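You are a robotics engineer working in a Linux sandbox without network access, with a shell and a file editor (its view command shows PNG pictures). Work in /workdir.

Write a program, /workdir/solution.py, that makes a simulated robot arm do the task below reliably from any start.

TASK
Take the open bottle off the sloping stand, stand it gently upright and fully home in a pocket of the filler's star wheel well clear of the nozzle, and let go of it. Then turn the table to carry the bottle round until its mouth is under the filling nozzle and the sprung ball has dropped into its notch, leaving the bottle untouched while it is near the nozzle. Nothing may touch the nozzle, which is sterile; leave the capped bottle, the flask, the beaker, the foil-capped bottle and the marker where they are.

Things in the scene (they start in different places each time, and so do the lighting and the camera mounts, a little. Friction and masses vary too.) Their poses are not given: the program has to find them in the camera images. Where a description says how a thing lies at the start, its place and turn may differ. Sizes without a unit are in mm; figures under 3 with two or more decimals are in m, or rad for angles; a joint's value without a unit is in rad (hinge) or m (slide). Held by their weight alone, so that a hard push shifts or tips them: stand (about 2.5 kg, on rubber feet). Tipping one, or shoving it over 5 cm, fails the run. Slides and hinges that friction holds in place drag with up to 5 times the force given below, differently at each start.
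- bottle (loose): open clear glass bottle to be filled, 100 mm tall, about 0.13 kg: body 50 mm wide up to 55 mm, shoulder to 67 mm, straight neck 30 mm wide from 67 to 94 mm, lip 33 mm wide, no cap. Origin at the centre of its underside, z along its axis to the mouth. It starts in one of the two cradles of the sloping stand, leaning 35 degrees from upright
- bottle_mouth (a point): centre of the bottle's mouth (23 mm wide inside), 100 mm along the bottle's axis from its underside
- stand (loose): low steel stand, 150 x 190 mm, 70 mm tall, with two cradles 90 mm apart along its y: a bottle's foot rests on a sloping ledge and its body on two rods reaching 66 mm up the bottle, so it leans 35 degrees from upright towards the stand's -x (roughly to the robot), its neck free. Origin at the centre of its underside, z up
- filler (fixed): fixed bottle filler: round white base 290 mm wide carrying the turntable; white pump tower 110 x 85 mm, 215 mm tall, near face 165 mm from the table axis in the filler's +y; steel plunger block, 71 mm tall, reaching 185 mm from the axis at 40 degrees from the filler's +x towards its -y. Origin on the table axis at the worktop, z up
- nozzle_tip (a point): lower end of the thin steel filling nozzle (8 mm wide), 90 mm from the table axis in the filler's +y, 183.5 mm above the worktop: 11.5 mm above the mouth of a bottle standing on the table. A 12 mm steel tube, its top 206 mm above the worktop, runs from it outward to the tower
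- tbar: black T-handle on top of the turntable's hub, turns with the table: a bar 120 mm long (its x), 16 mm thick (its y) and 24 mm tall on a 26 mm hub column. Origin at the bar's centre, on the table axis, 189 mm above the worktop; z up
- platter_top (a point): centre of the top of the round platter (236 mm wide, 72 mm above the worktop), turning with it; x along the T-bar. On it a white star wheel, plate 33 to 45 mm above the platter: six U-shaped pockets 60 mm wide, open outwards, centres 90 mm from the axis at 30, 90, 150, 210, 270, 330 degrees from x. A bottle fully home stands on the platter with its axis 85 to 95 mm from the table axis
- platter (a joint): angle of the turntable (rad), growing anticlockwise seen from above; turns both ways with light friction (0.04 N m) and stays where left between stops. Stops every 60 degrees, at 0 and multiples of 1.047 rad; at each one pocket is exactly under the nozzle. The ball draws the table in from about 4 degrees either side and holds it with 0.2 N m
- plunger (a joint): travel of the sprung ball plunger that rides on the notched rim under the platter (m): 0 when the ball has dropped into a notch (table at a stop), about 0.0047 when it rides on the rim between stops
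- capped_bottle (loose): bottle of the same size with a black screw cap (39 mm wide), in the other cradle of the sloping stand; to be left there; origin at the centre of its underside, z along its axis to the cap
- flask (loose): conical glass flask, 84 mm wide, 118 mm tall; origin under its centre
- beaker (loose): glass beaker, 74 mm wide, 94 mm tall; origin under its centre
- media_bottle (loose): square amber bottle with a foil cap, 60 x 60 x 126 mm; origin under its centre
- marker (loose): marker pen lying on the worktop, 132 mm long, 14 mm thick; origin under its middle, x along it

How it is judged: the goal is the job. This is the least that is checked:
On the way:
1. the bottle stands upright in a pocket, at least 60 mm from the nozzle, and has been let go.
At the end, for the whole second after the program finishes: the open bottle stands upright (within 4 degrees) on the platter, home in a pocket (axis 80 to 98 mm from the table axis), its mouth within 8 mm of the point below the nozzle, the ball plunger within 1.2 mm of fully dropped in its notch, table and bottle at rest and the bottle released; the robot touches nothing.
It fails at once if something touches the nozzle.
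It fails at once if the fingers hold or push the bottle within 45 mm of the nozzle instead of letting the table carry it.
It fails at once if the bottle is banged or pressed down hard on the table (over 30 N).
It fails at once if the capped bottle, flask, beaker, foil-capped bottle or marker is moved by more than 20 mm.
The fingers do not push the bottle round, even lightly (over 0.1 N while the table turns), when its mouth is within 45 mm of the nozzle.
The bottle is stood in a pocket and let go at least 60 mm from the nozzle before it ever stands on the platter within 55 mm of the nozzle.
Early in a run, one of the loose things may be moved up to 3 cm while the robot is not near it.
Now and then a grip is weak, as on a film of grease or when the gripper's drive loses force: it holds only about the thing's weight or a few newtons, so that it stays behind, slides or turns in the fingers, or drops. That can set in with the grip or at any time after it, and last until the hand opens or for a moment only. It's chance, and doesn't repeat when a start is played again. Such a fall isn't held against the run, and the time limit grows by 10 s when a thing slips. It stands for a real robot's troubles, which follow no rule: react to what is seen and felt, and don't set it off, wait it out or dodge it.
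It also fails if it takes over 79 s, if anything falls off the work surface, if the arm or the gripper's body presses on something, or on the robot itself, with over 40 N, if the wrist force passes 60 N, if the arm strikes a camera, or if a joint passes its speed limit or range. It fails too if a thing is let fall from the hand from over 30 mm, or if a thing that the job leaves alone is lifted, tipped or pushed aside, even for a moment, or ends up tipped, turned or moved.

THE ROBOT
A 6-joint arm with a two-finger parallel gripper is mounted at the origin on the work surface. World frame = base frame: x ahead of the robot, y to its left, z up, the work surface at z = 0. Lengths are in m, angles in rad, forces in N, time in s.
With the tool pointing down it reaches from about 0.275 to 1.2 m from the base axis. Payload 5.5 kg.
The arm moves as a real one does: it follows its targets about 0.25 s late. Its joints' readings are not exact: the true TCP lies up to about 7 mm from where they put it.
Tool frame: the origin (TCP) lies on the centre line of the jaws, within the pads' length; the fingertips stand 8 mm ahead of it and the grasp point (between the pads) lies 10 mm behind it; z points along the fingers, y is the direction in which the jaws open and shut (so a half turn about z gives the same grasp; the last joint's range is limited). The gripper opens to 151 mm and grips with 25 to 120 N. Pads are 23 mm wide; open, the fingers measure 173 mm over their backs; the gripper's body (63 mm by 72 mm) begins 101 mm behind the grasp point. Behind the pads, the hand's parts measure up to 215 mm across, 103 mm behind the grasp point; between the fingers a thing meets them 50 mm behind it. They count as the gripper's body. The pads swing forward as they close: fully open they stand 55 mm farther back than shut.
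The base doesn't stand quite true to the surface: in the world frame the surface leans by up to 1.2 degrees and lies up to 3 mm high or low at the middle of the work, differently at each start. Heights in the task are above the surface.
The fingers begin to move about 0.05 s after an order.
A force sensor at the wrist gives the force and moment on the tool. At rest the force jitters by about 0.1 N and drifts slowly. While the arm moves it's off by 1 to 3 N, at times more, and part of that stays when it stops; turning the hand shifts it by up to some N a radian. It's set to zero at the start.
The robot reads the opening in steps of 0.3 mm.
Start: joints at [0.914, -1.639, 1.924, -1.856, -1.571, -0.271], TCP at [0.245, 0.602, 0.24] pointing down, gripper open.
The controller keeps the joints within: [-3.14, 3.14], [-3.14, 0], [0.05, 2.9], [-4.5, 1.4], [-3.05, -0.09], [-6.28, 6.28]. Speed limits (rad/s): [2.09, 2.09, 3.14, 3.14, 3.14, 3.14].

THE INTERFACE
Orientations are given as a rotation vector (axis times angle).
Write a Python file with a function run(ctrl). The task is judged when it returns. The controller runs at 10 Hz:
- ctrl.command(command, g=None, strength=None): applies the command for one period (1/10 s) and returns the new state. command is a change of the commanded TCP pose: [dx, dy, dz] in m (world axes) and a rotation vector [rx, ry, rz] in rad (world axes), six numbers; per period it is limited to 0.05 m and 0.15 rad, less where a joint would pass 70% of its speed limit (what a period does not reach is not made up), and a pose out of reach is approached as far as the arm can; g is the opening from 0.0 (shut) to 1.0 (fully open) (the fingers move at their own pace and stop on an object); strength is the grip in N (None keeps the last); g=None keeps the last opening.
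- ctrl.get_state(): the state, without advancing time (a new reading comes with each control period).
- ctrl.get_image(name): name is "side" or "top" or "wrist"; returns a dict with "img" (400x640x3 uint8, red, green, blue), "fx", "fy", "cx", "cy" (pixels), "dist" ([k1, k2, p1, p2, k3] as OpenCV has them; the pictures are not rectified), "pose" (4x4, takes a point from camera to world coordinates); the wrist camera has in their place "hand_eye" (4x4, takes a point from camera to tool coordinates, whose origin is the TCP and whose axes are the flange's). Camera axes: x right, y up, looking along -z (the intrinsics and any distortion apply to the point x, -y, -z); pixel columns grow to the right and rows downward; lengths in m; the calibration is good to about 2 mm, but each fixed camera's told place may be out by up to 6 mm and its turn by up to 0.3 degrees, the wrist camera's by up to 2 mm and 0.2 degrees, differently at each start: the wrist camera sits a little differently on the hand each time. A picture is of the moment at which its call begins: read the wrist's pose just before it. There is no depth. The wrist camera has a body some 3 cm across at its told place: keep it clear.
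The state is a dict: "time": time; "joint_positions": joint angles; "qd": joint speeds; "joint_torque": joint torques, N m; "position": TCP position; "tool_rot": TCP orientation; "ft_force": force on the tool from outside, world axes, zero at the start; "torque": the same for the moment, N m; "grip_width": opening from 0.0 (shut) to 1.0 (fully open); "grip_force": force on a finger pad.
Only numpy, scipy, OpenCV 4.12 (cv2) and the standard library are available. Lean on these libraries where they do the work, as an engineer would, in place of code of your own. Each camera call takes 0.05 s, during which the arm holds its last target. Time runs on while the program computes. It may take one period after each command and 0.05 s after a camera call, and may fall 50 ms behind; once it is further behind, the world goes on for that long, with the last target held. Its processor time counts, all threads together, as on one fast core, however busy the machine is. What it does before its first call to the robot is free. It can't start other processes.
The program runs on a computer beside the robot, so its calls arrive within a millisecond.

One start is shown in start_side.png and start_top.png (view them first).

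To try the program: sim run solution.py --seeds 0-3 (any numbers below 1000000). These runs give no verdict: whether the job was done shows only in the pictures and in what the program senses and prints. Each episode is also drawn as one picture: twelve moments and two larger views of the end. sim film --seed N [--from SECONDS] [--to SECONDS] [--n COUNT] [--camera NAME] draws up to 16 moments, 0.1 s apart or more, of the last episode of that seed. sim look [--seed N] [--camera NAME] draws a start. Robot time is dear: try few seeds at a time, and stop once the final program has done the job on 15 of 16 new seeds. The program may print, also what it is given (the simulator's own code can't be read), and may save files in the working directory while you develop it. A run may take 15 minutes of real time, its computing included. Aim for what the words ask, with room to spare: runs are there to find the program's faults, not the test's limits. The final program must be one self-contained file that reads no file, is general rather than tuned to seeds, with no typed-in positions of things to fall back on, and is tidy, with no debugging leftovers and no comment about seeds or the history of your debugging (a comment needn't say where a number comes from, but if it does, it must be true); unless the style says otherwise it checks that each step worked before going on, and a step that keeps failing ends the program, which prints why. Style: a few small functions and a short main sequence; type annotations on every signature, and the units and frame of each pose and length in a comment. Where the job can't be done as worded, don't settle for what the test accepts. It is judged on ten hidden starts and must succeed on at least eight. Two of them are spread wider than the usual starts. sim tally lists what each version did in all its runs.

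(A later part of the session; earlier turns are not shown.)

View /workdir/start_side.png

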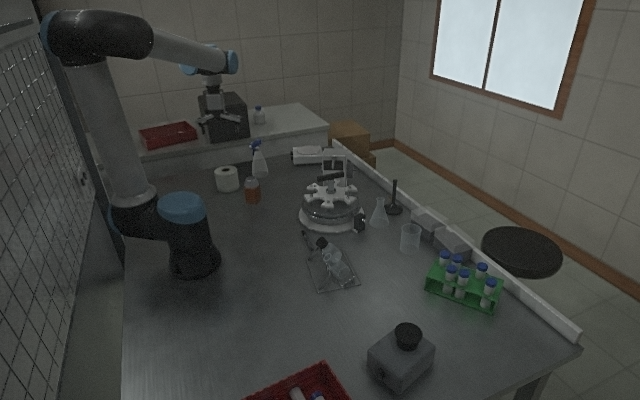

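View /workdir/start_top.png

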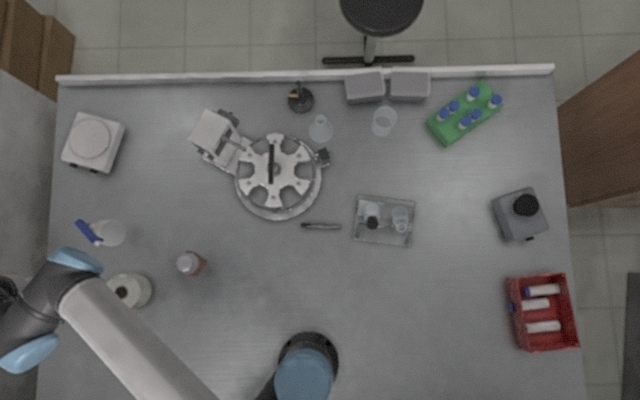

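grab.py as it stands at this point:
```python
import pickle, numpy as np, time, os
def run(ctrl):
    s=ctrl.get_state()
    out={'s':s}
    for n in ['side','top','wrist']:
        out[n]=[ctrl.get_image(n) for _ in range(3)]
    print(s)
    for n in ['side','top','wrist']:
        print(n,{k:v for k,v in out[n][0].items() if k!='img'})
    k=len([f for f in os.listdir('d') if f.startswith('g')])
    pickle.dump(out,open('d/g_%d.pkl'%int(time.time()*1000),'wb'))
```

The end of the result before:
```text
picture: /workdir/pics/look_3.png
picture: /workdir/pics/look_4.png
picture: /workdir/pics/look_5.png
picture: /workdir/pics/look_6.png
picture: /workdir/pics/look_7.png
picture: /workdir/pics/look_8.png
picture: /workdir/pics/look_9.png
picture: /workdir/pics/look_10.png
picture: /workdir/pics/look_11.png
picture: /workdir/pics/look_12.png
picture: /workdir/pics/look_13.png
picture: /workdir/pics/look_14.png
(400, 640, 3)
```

```bash
cd /workdir; python3 -c "
import cv2,numpy as np
I=[cv2.imread(f'pics/look_{i}.png') for i in range(3,15)]
cv2.imwrite('m.png',np.vstack([np.hstack(I[i:i+3]) for i in range(0,12,3)]))"
```

View /workdir/m.png

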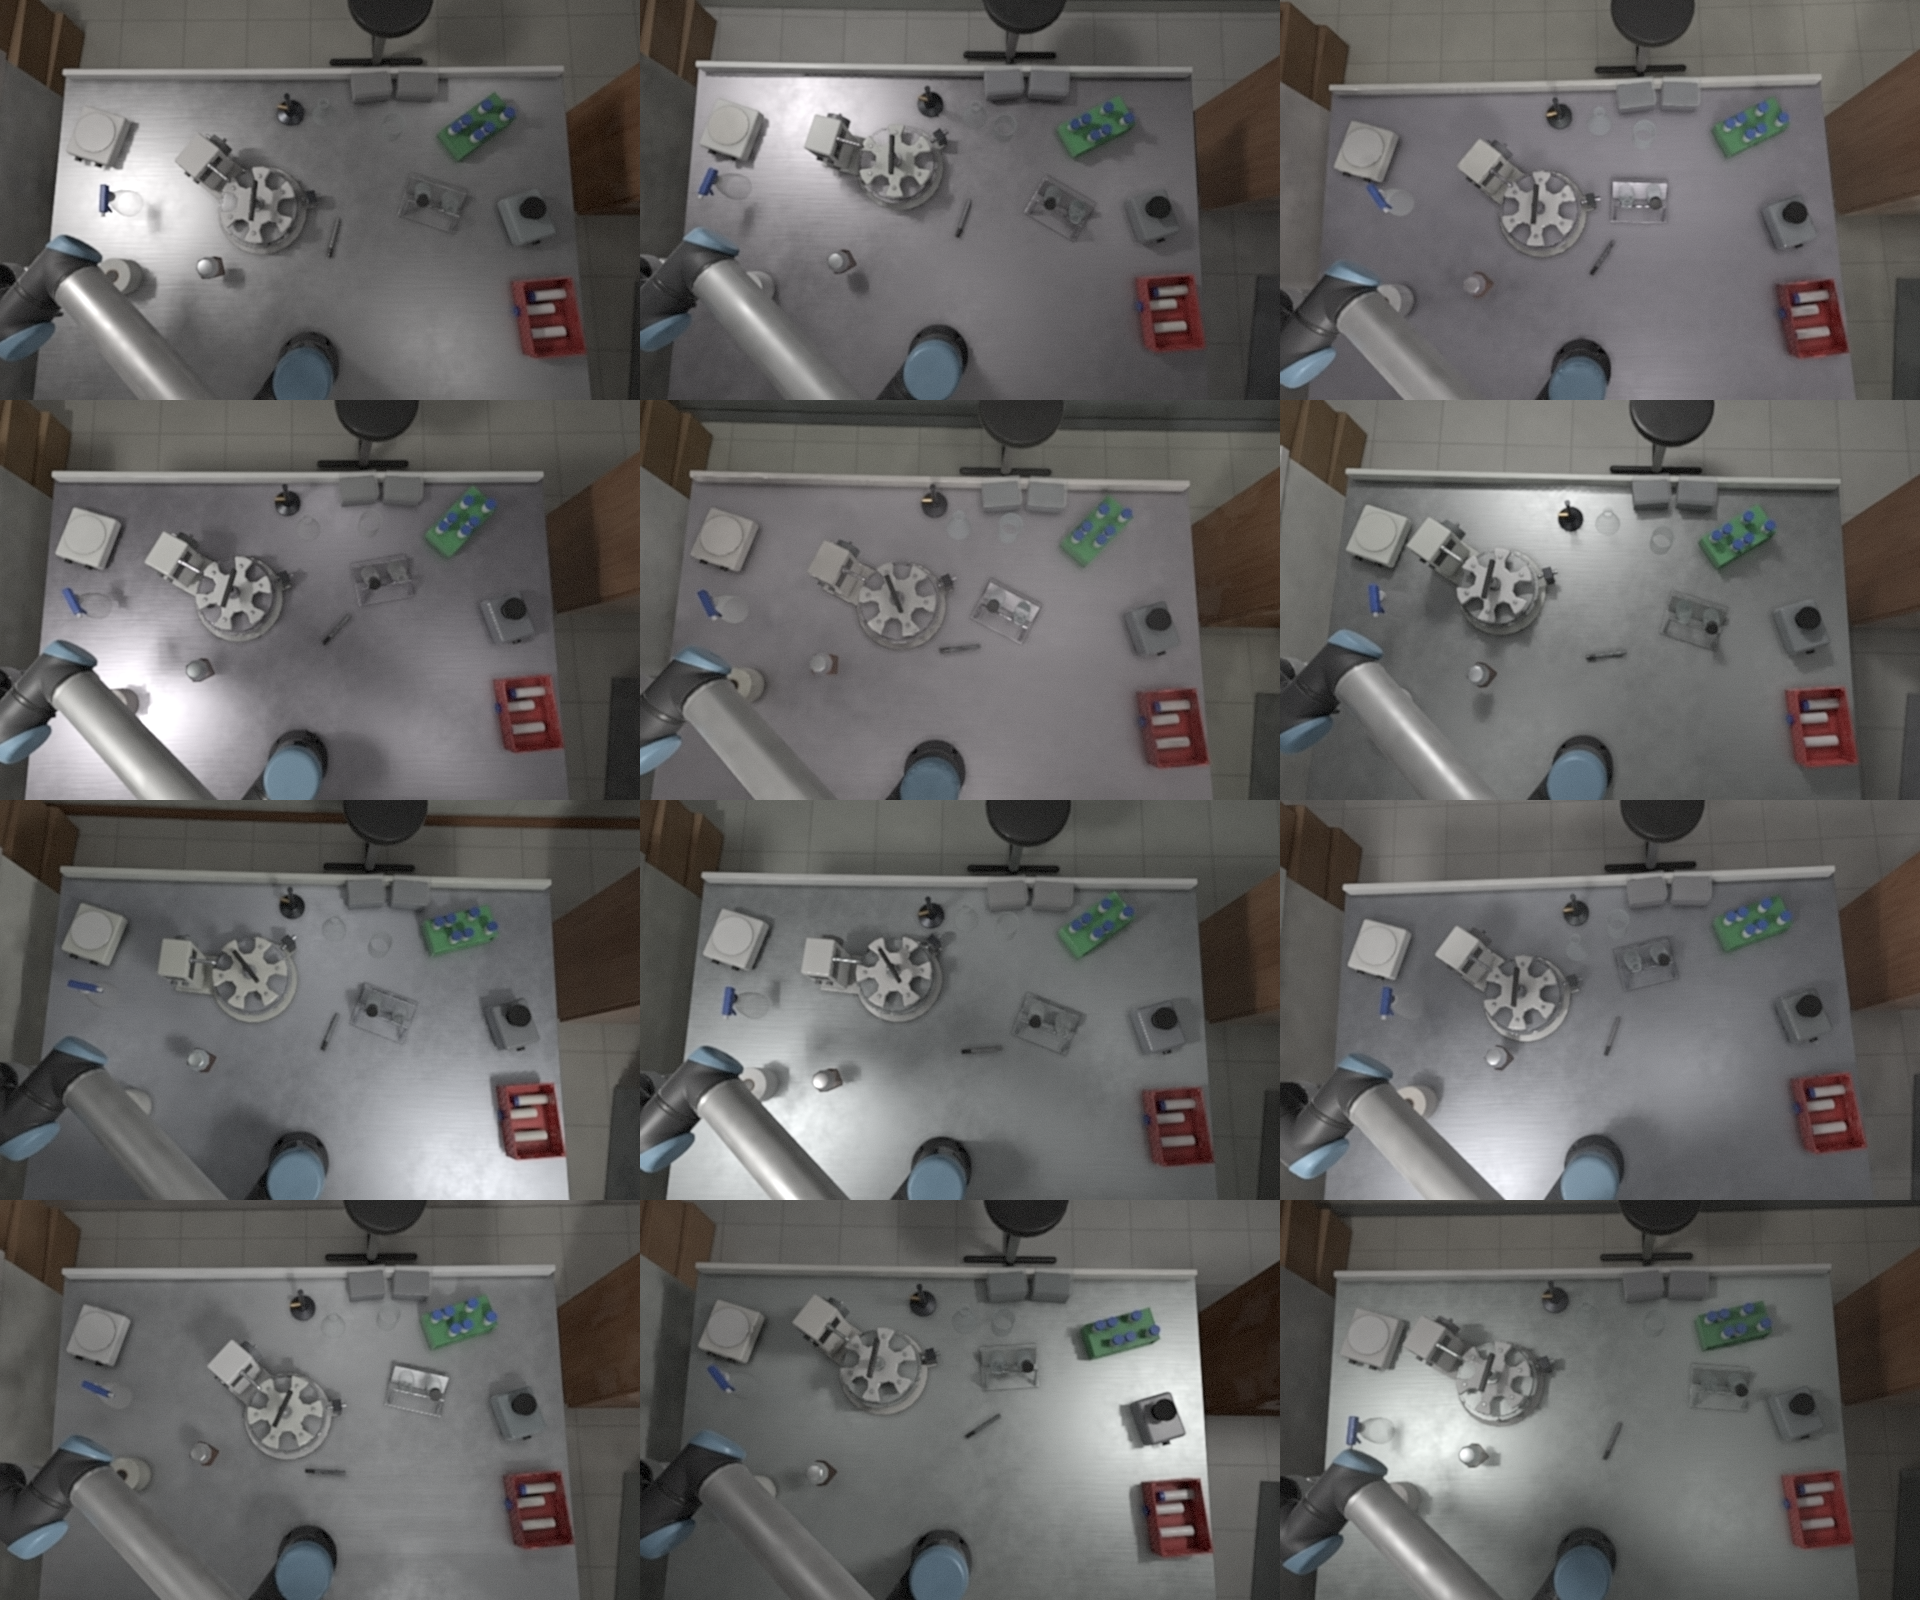

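```bash
cd /workdir; cat > lib.py <<'E'
import pickle, numpy as np, cv2
from scipy.spatial.transform import Rotation as Rot
def project(c,P):
    T=c['pose']; q=(np.asarray(P)-T[:3,3])@T[:3,:3]
    x=q[...,0]/-q[...,2]; y=q[...,1]/q[...,2]
    r2=x*x+y*y; k=1+c['dist'][0]*r2
    return np.stack([c['fx']*x*k+c['cx'],c['fy']*y*k+c['cy']],-1)
def ortho(c,z,x0,x1,y0,y1,res):
    X,Y=np.meshgrid(np.arange(x1,x0,-res),np.arange(y1,y0,-res),indexing='ij')
    uv=project(c,np.stack([X,Y,np.full_like(X,z)],-1)).astype(np.float32)
    return cv2.remap(c['img'],uv[...,0],uv[...,1],cv2.INTER_CUBIC)
def back(c,uv,z):
    K=np.array([[c['fx'],0,c['cx']],[0,c['fy'],c['cy']],[0,0,1]])
    x,y=cv2.undistortPoints(np.array([[uv]],float),K,c['dist'])[0,0]
    T=c['pose'];d=T[:3,:3]@[x,-y,-1]
    return T[:3,3]+d*(z-T[2,3])/d[2]
E
python3 -c "
from lib import *
import glob
o=pickle.load(open(glob.glob('d/g*')[0],'rb'))
c=o['top'][0]
print(back(c,(273,163),.2),back(c,(372,223),.1),back(c,(401,226),.1))
print(np.std(o['top'][0]['img']*1.-o['top'][1]['img']))
cv2.imwrite('m.png',ortho(c,.117,.2,.95,-.6,.6,.001)[...,::-1])
"
```

View /workdir/m.png

```text
[0.59624036 0.07548791 0.2       ] [ 0.43342969 -0.224291    0.1       ] [ 0.42502953 -0.31344874  0.1       ]
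3.0941072232989213
```

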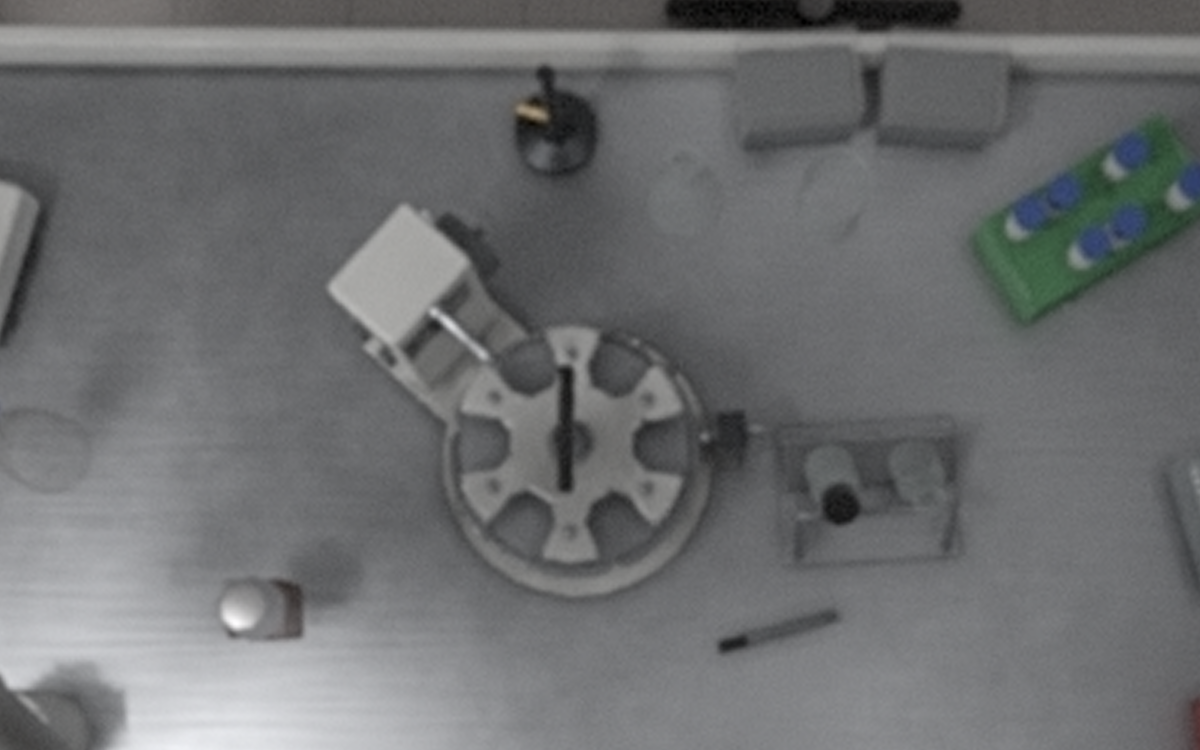

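```bash
cd /workdir; rm d/g*; cat > grab.py <<'E'
import pickle, numpy as np, time, os
def run(ctrl):
    out={n:ctrl.get_image(n) for n in ['side','top']}
    f='d/g_%d.pkl'%int(out['top']['fx']*1e5)
    print(f)
    pickle.dump(out,open(f,'wb'))
E
sim run grab.py --seeds 0-19 | grep -E "seed|d/g" > grab.log; cat grab.log | head -8
cat > survey.py <<'E'
import pickle, numpy as np
from scipy.spatial.transform import Rotation as Rot
def down(yaw,tilt=0):
    return Rot.from_euler('z',yaw)*Rot.from_euler('y',-tilt)*Rot.from_euler('x',np.pi)
def run(ctrl):
    s=ctrl.get_state(); cur=[s['position'].copy(),Rot.from_rotvec(s['tool_rot'])]
    shots=[]
    def move(p,R):
        d=np.array(p)-cur[0]; r=(R*cur[1].inv()).as_rotvec()
        n=int(max(np.linalg.norm(d)/.025,np.linalg.norm(r)/.08,4))+1
        u=np.linspace(0,1,n+1); u=np.diff(u*u*(3-2*u))
        for k in u: ctrl.command(np.r_[d*k,r*k])
        cur[:]=[np.array(p),R]
        for i in range(8):
            s=ctrl.command(np.zeros(6)); print('%.1f'%(1000*np.linalg.norm(s['position']-p)),end=' ')
        print(s['time'],s['ft_force'].round(2),s['torque'].round(3),s['joint_positions'].round(2))
        c=ctrl.get_image('wrist'); T=np.eye(4);T[:3,3]=s['position'];T[:3,:3]=Rot.from_rotvec(s['tool_rot']).as_matrix()
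        c['pose']=T@c['hand_eye'];shots.append(c)
    move([.245,.602,.34],cur[1])
    move([.50,.03,.30],down(0))
    move([.50,.03,.26],down(1.2))
    move([.43,-.27,.22],down(0))
    move([.43,-.27,.15],down(0))
    move([.38,-.32,.16],down(0,.61))
    ctrl.command(np.zeros(6),g=.35)
    move([.40,-.32,.14],down(0,.61))
    pickle.dump(shots,open('d/s0.pkl','wb'))
E
sim run survey.py --seeds 0; python3 -c "
from lib import *
S=pickle.load(open('d/s0.pkl','rb'))[1:]
I=[c['img'][...,::-1] for c in S]
cv2.imwrite('m.png',cv2.resize(np.vstack([np.hstack(I[i:i+2]) for i in range(0,6,2)]),None,fx=1.5,fy=1.5,interpolation=cv2.INTER_CUBIC))"
```

View /workdir/m.png

```text
seed 0: ran (1.4 s)
    d/g_45537792.pkl
seed 1: ran (1.4 s)
    d/g_45537792.pkl
seed 2: ran (1.4 s)
    d/g_45537792.pkl
seed 3: ran (1.4 s)
    d/g_45537792.pkl
seed 0: ran (15.45 s)
  peaks (forces smoothed over 0.04 s; joint_speed as a share of its limit): {'wrist_N': 1.64, 'joint_speed': 0.58}
  printed:
    24.6 12.4 6.0 2.8 1.3 0.6 0.3 0.1 1.3 [ 0.15 -0.03 -0.18] [ 0.005 -0.004 -0.005] [ 0.91 -1.67  1.78 -1.67 -1.57 -0.27]
    10.7 5.3 2.6 1.2 0.6 0.3 0.1 0.1 4.75 [ 0.15 -0.4  -0.18] [-0.04  -0.01  -0.002] [-0.29 -1.93  2.04 -1.68 -1.57 -0.29]
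    1.7 0.8 0.4 0.2 0.1 0.1 0.0 0.0 7.2 [-0.43  0.58 -0.18] [-0.008  0.001 -0.004] [-0.29 -1.92  2.11 -1.75 -1.57 -1.49]
    13.0 6.5 3.1 1.5 0.7 0.3 0.2 0.1 9.65 [ 0.38 -0.44  0.02] [-0.045 -0.006 -0.001] [-0.91 -1.89  2.16 -1.84 -1.57 -0.91]
    17.1 8.6 4.2 2.0 0.9 0.4 0.2 0.1 11.0 [ 0.41 -0.18  0.04] [-0.036 -0.016 -0.006] [-0.91 -1.85  2.26 -1.98 -1.57 -0.91]
    11.8 6.2 3.1 1.5 0.7 0.3 0.2 0.1 12.65 [0.24 0.12 0.3 ] [-0.034  1.81   0.02 ] [-1.63 -2.17  2.53 -1.89 -0.96 -1.64]
    7.0 3.6 1.7 0.8 0.4 0.2 0.1 0.1 14.1 [ 0.01 -0.17  0.42] [-0.039  1.822  0.01 ] [-1.57 -2.11  2.56 -2.02 -0.96 -1.56]
seed 0 drawn, picture: /workdir/pics/film_22_0.png
1 run
```

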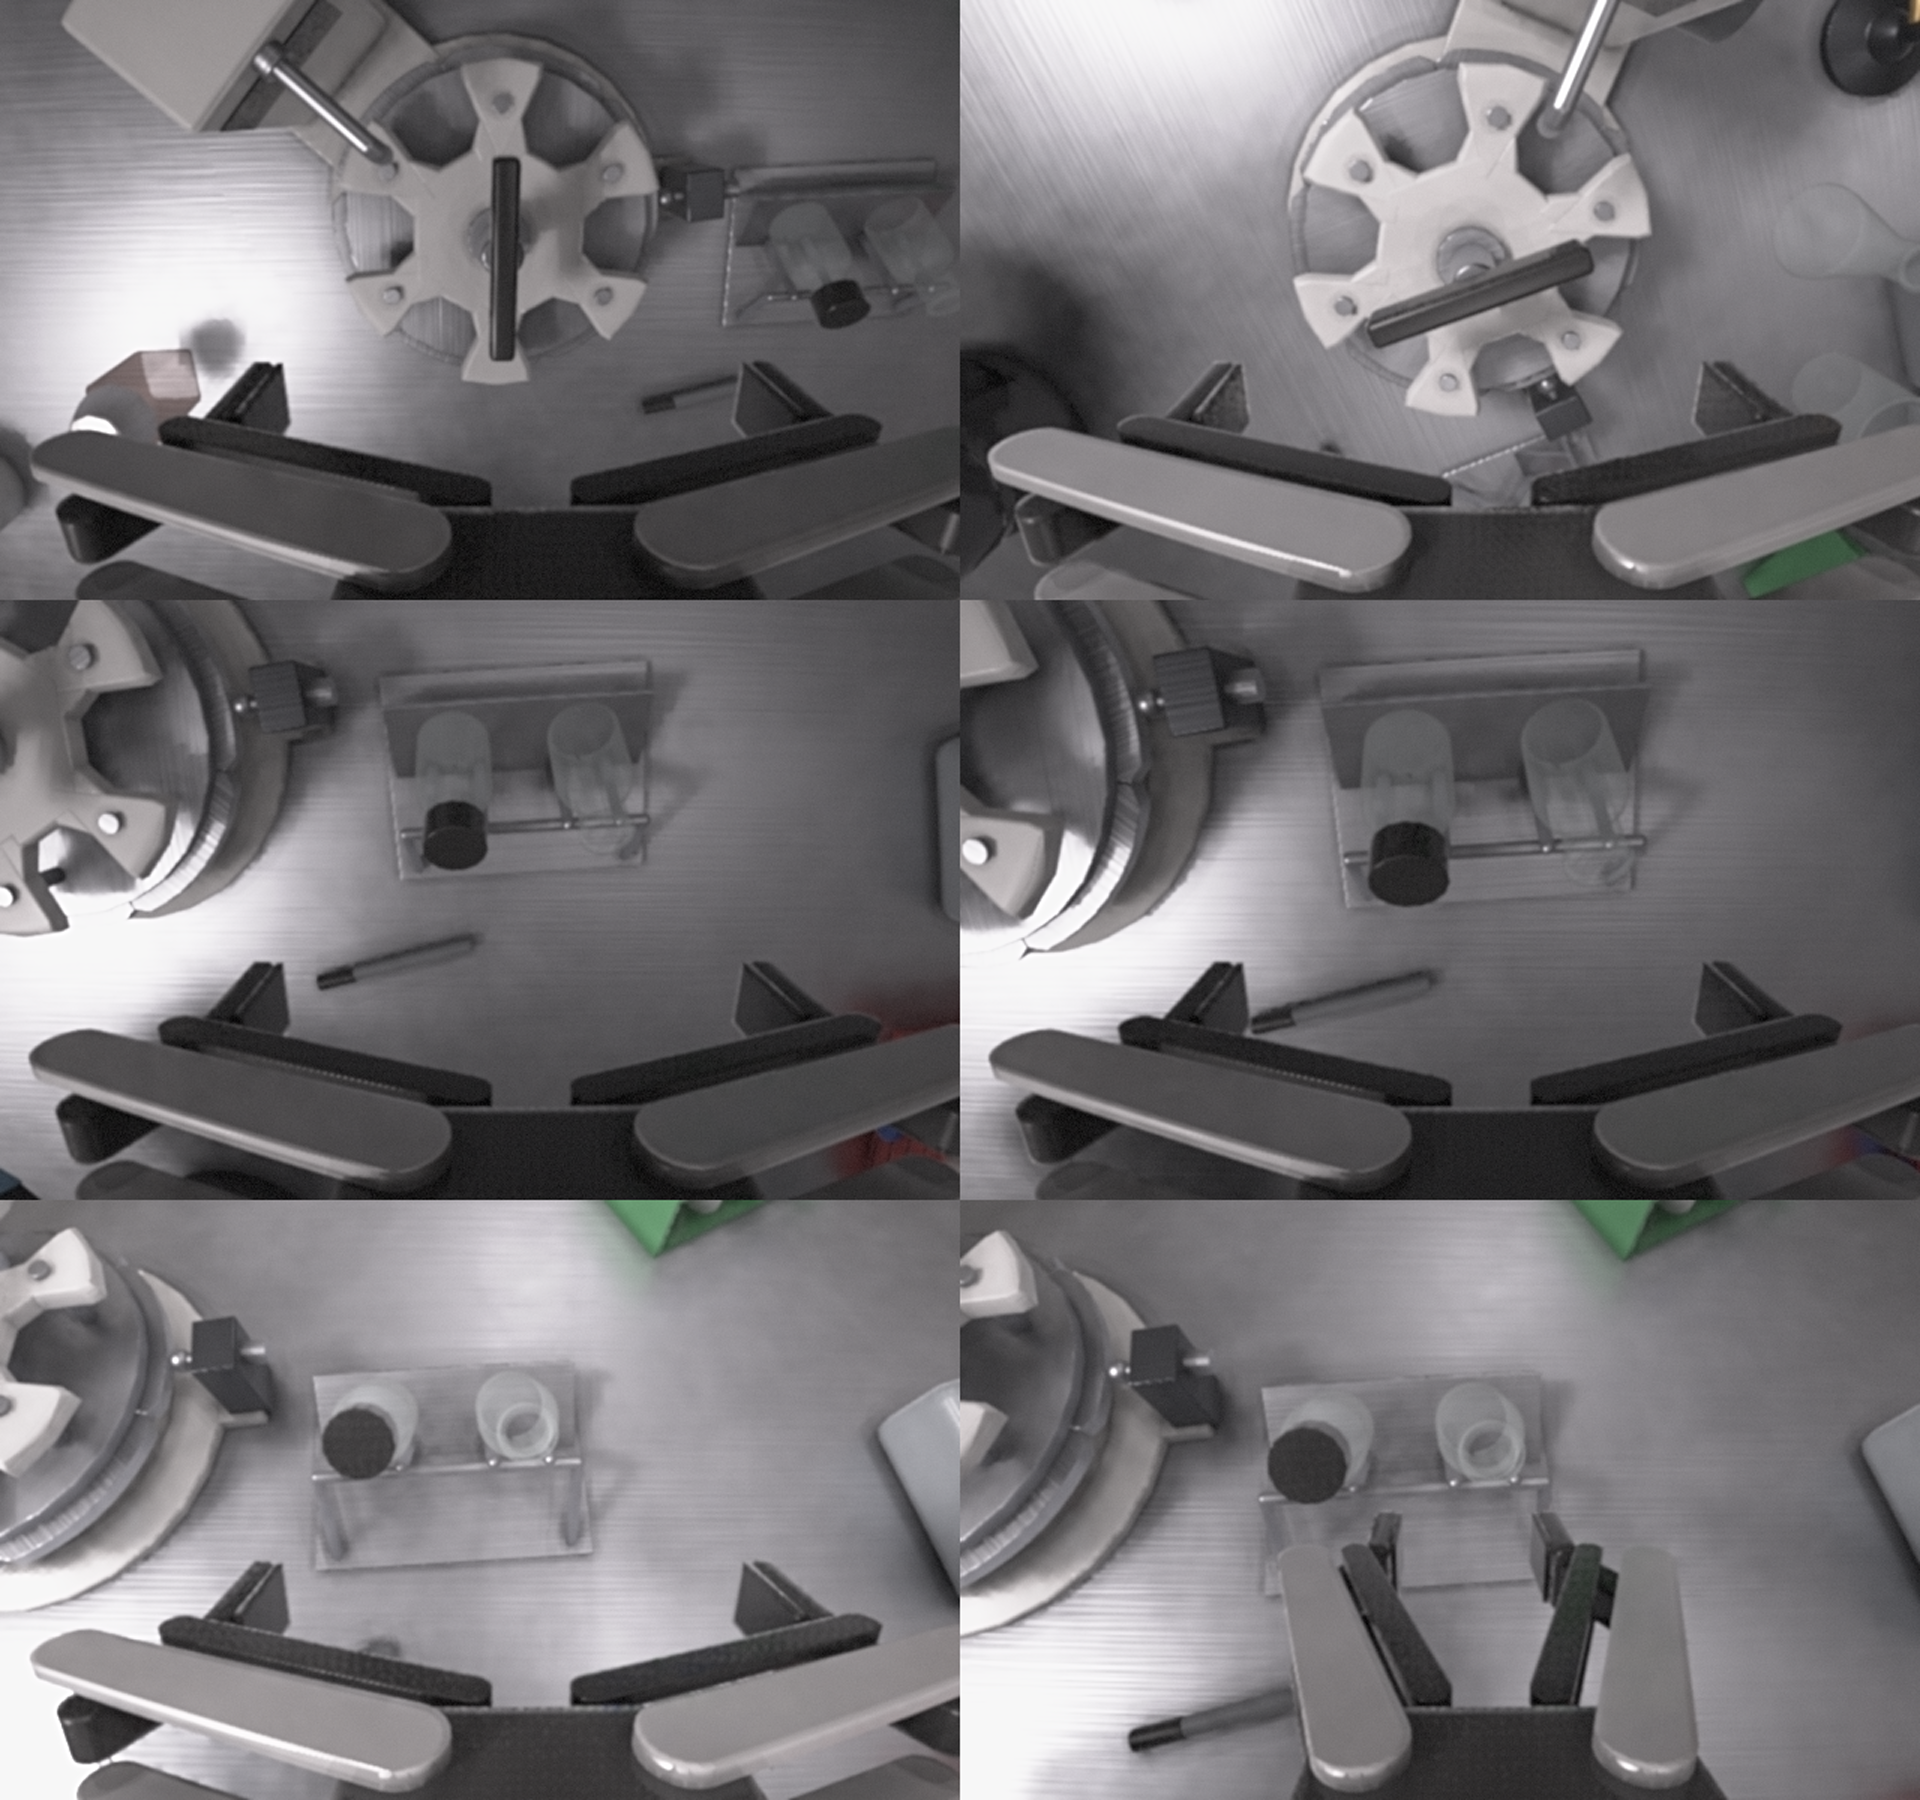

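```bash
cd /workdir; rm d/g_*; sed -i "s/int(out\['top'\]\['fx'\]\*1e5)/int(out['top']['pose'][0,3]*1e8)/" grab.py; sim run grab.py --seeds 0-15 | grep -E "seed|d/g" > grab.log; ls d | wc -l
python3 -c "
from lib import *
S=pickle.load(open('d/s0.pkl','rb'))
out=[]
for k,(x,y) in [(4,(220,10)),(5,(180,80)),(6,(180,80))]:
    I=S[k]['img'][y:y+220,x:x+260].astype(np.float32)
    g=I.mean(2); ch=cv2.GaussianBlur((I[...,1]-I[...,0])/(g+5),(0,0),1)
    n=lambda a:np.clip((a-np.percentile(a,4))/(np.percentile(a,99)-np.percentile(a,4))*255,0,255)
    out.append(np.vstack([n(g),n(ch)]))
cv2.imwrite('m.png',cv2.resize(np.hstack(out),None,fx=2.5,fy=2.5,interpolation=cv2.INTER_CUBIC))
cv2.imwrite('m2.png',np.hstack([ortho(S[k],.117,.35,.75,-.2,.25,.0005)[...,::-1] for k in (1,2)]))
"
```

View /workdir/m.png

View /workdir/m2.png

```text
17
[ WARN:0@0.353] global loadsave.cpp:1063 imwrite_ Unsupported depth image for selected encoder is fallbacked to CV_8U.
```

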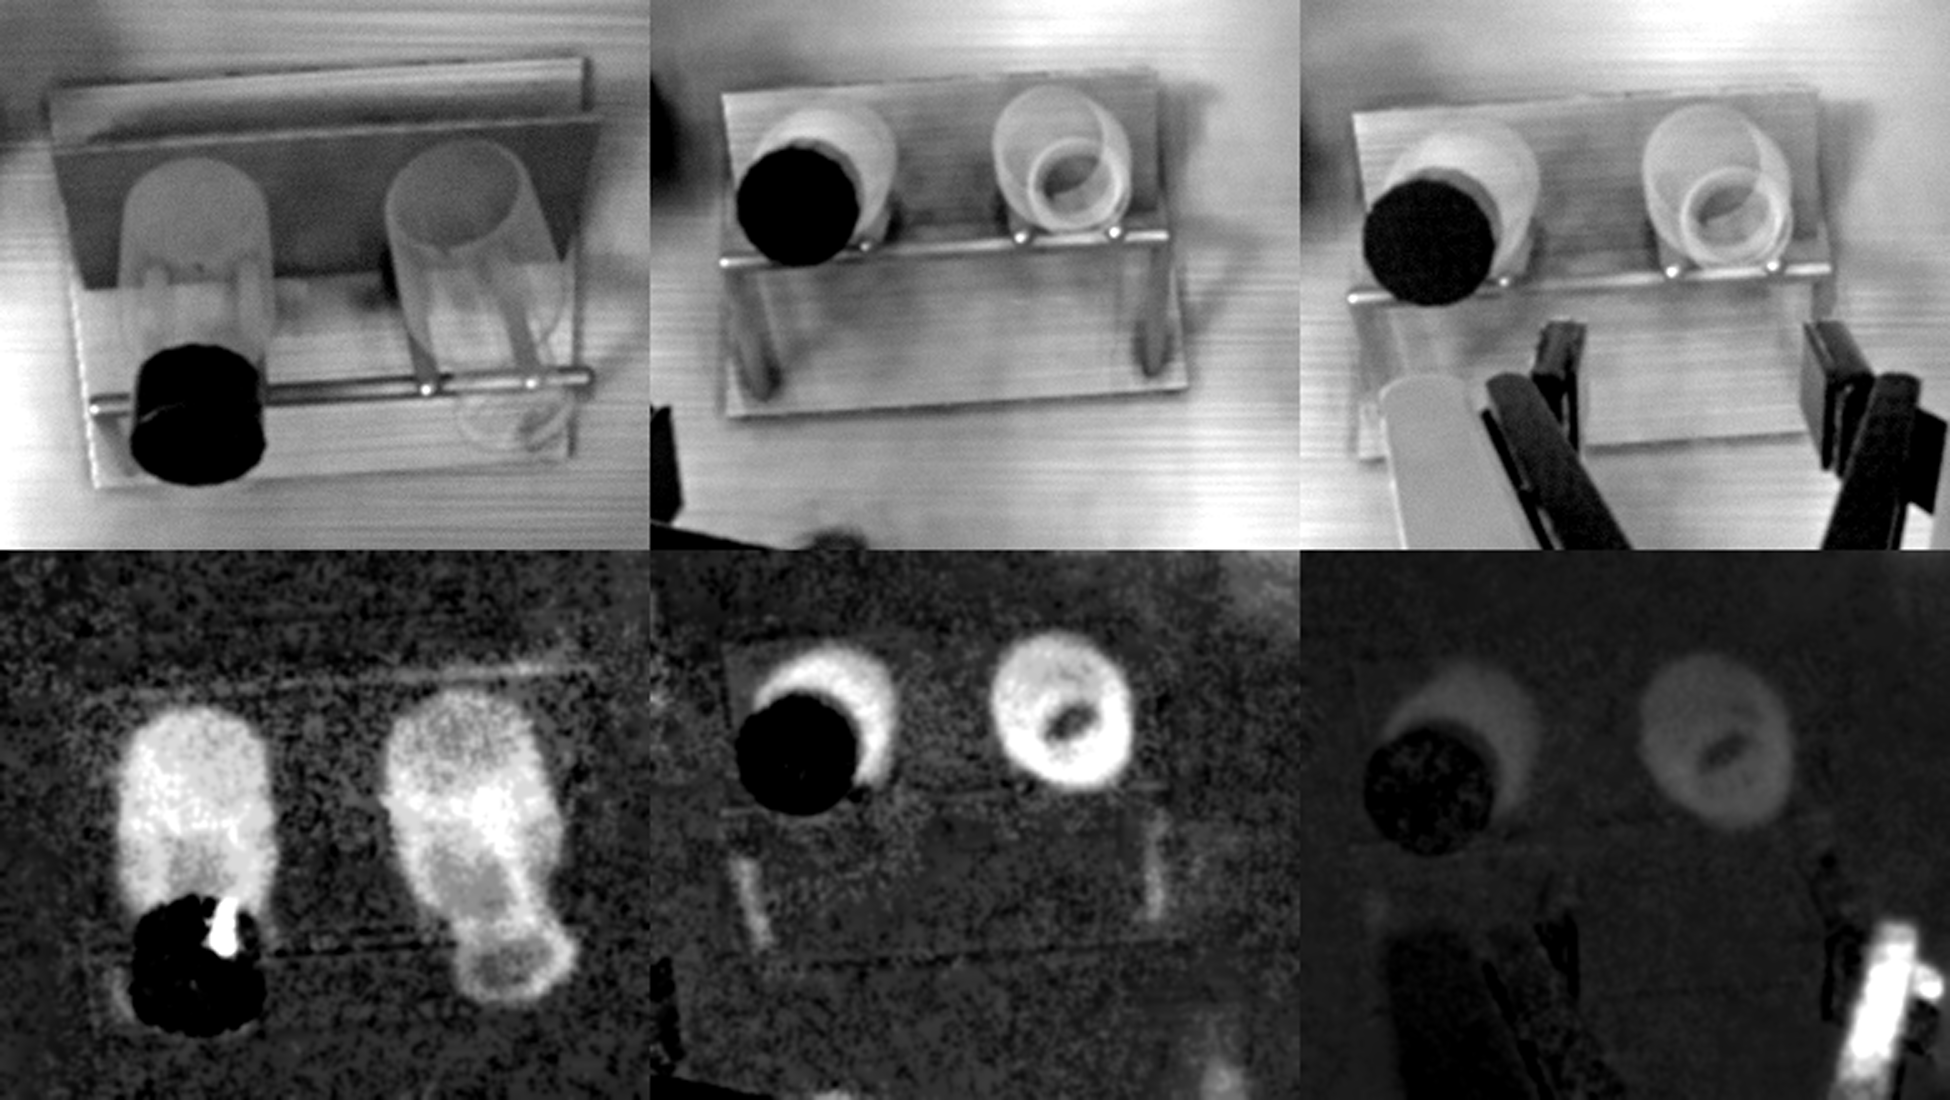

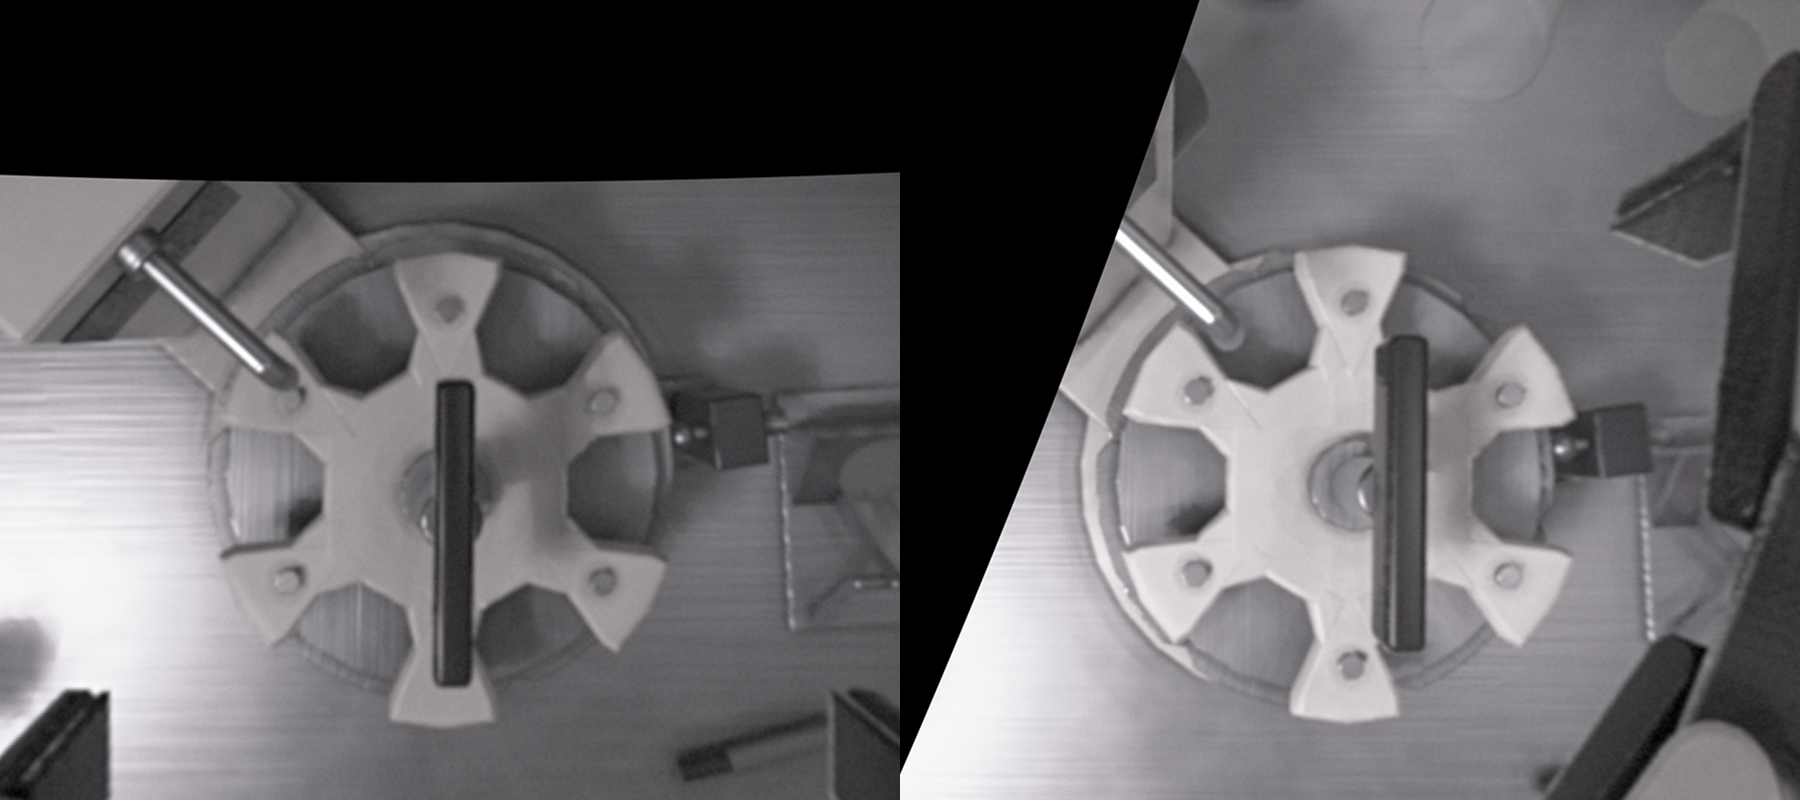

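```bash
cd /workdir; cat > t.py <<'E'
from lib import *
import re
fs=re.findall(r'd/g_\S+',open('grab.log').read())
out=[]
for f in fs:
    c=pickle.load(open(f,'rb'))['top']
    I=ortho(c,.07,.3,.85,-.6,.05,.002).astype(np.float32)
    I=cv2.GaussianBlur(I,(0,0),1.5)
    g=I.mean(2); ch=(I[...,1]-I[...,0])/(g+10); ch-=np.median(ch)
    out.append(np.hstack([np.clip(g*1.3,0,255),np.clip(60+ch*2500,0,255)]).astype(np.uint8))
out+=[out[0]*0]*2
cv2.imwrite('m.png',np.vstack([np.hstack(out[i:i+3]) for i in range(0,18,3)]))
S=pickle.load(open('d/s0.pkl','rb'))
acc=0
for k,(u,v) in ((1,(446,491)),(2,(451,484))):
    x=.75-v*.0005;y=.25-u*.0005
    I=ortho(S[k],.117,x-.13,x+.13,y-.13,y+.13,.00025)[:1040,:1040].astype(np.float32)
    for a in range(0,360,60): acc=acc+cv2.warpAffine(I,cv2.getRotationMatrix2D((520,520),a,1),(1040,1040))/12
acc=np.clip((acc-60)*2,0,255).astype(np.uint8)
for i in range(0,1040,40): acc[i,::4]=(0,0,255);acc[::4,i]=(0,0,255)
cv2.imwrite('m2.png',acc)
E
python3 t.py
```

View /workdir/m.png

View /workdir/m2.png

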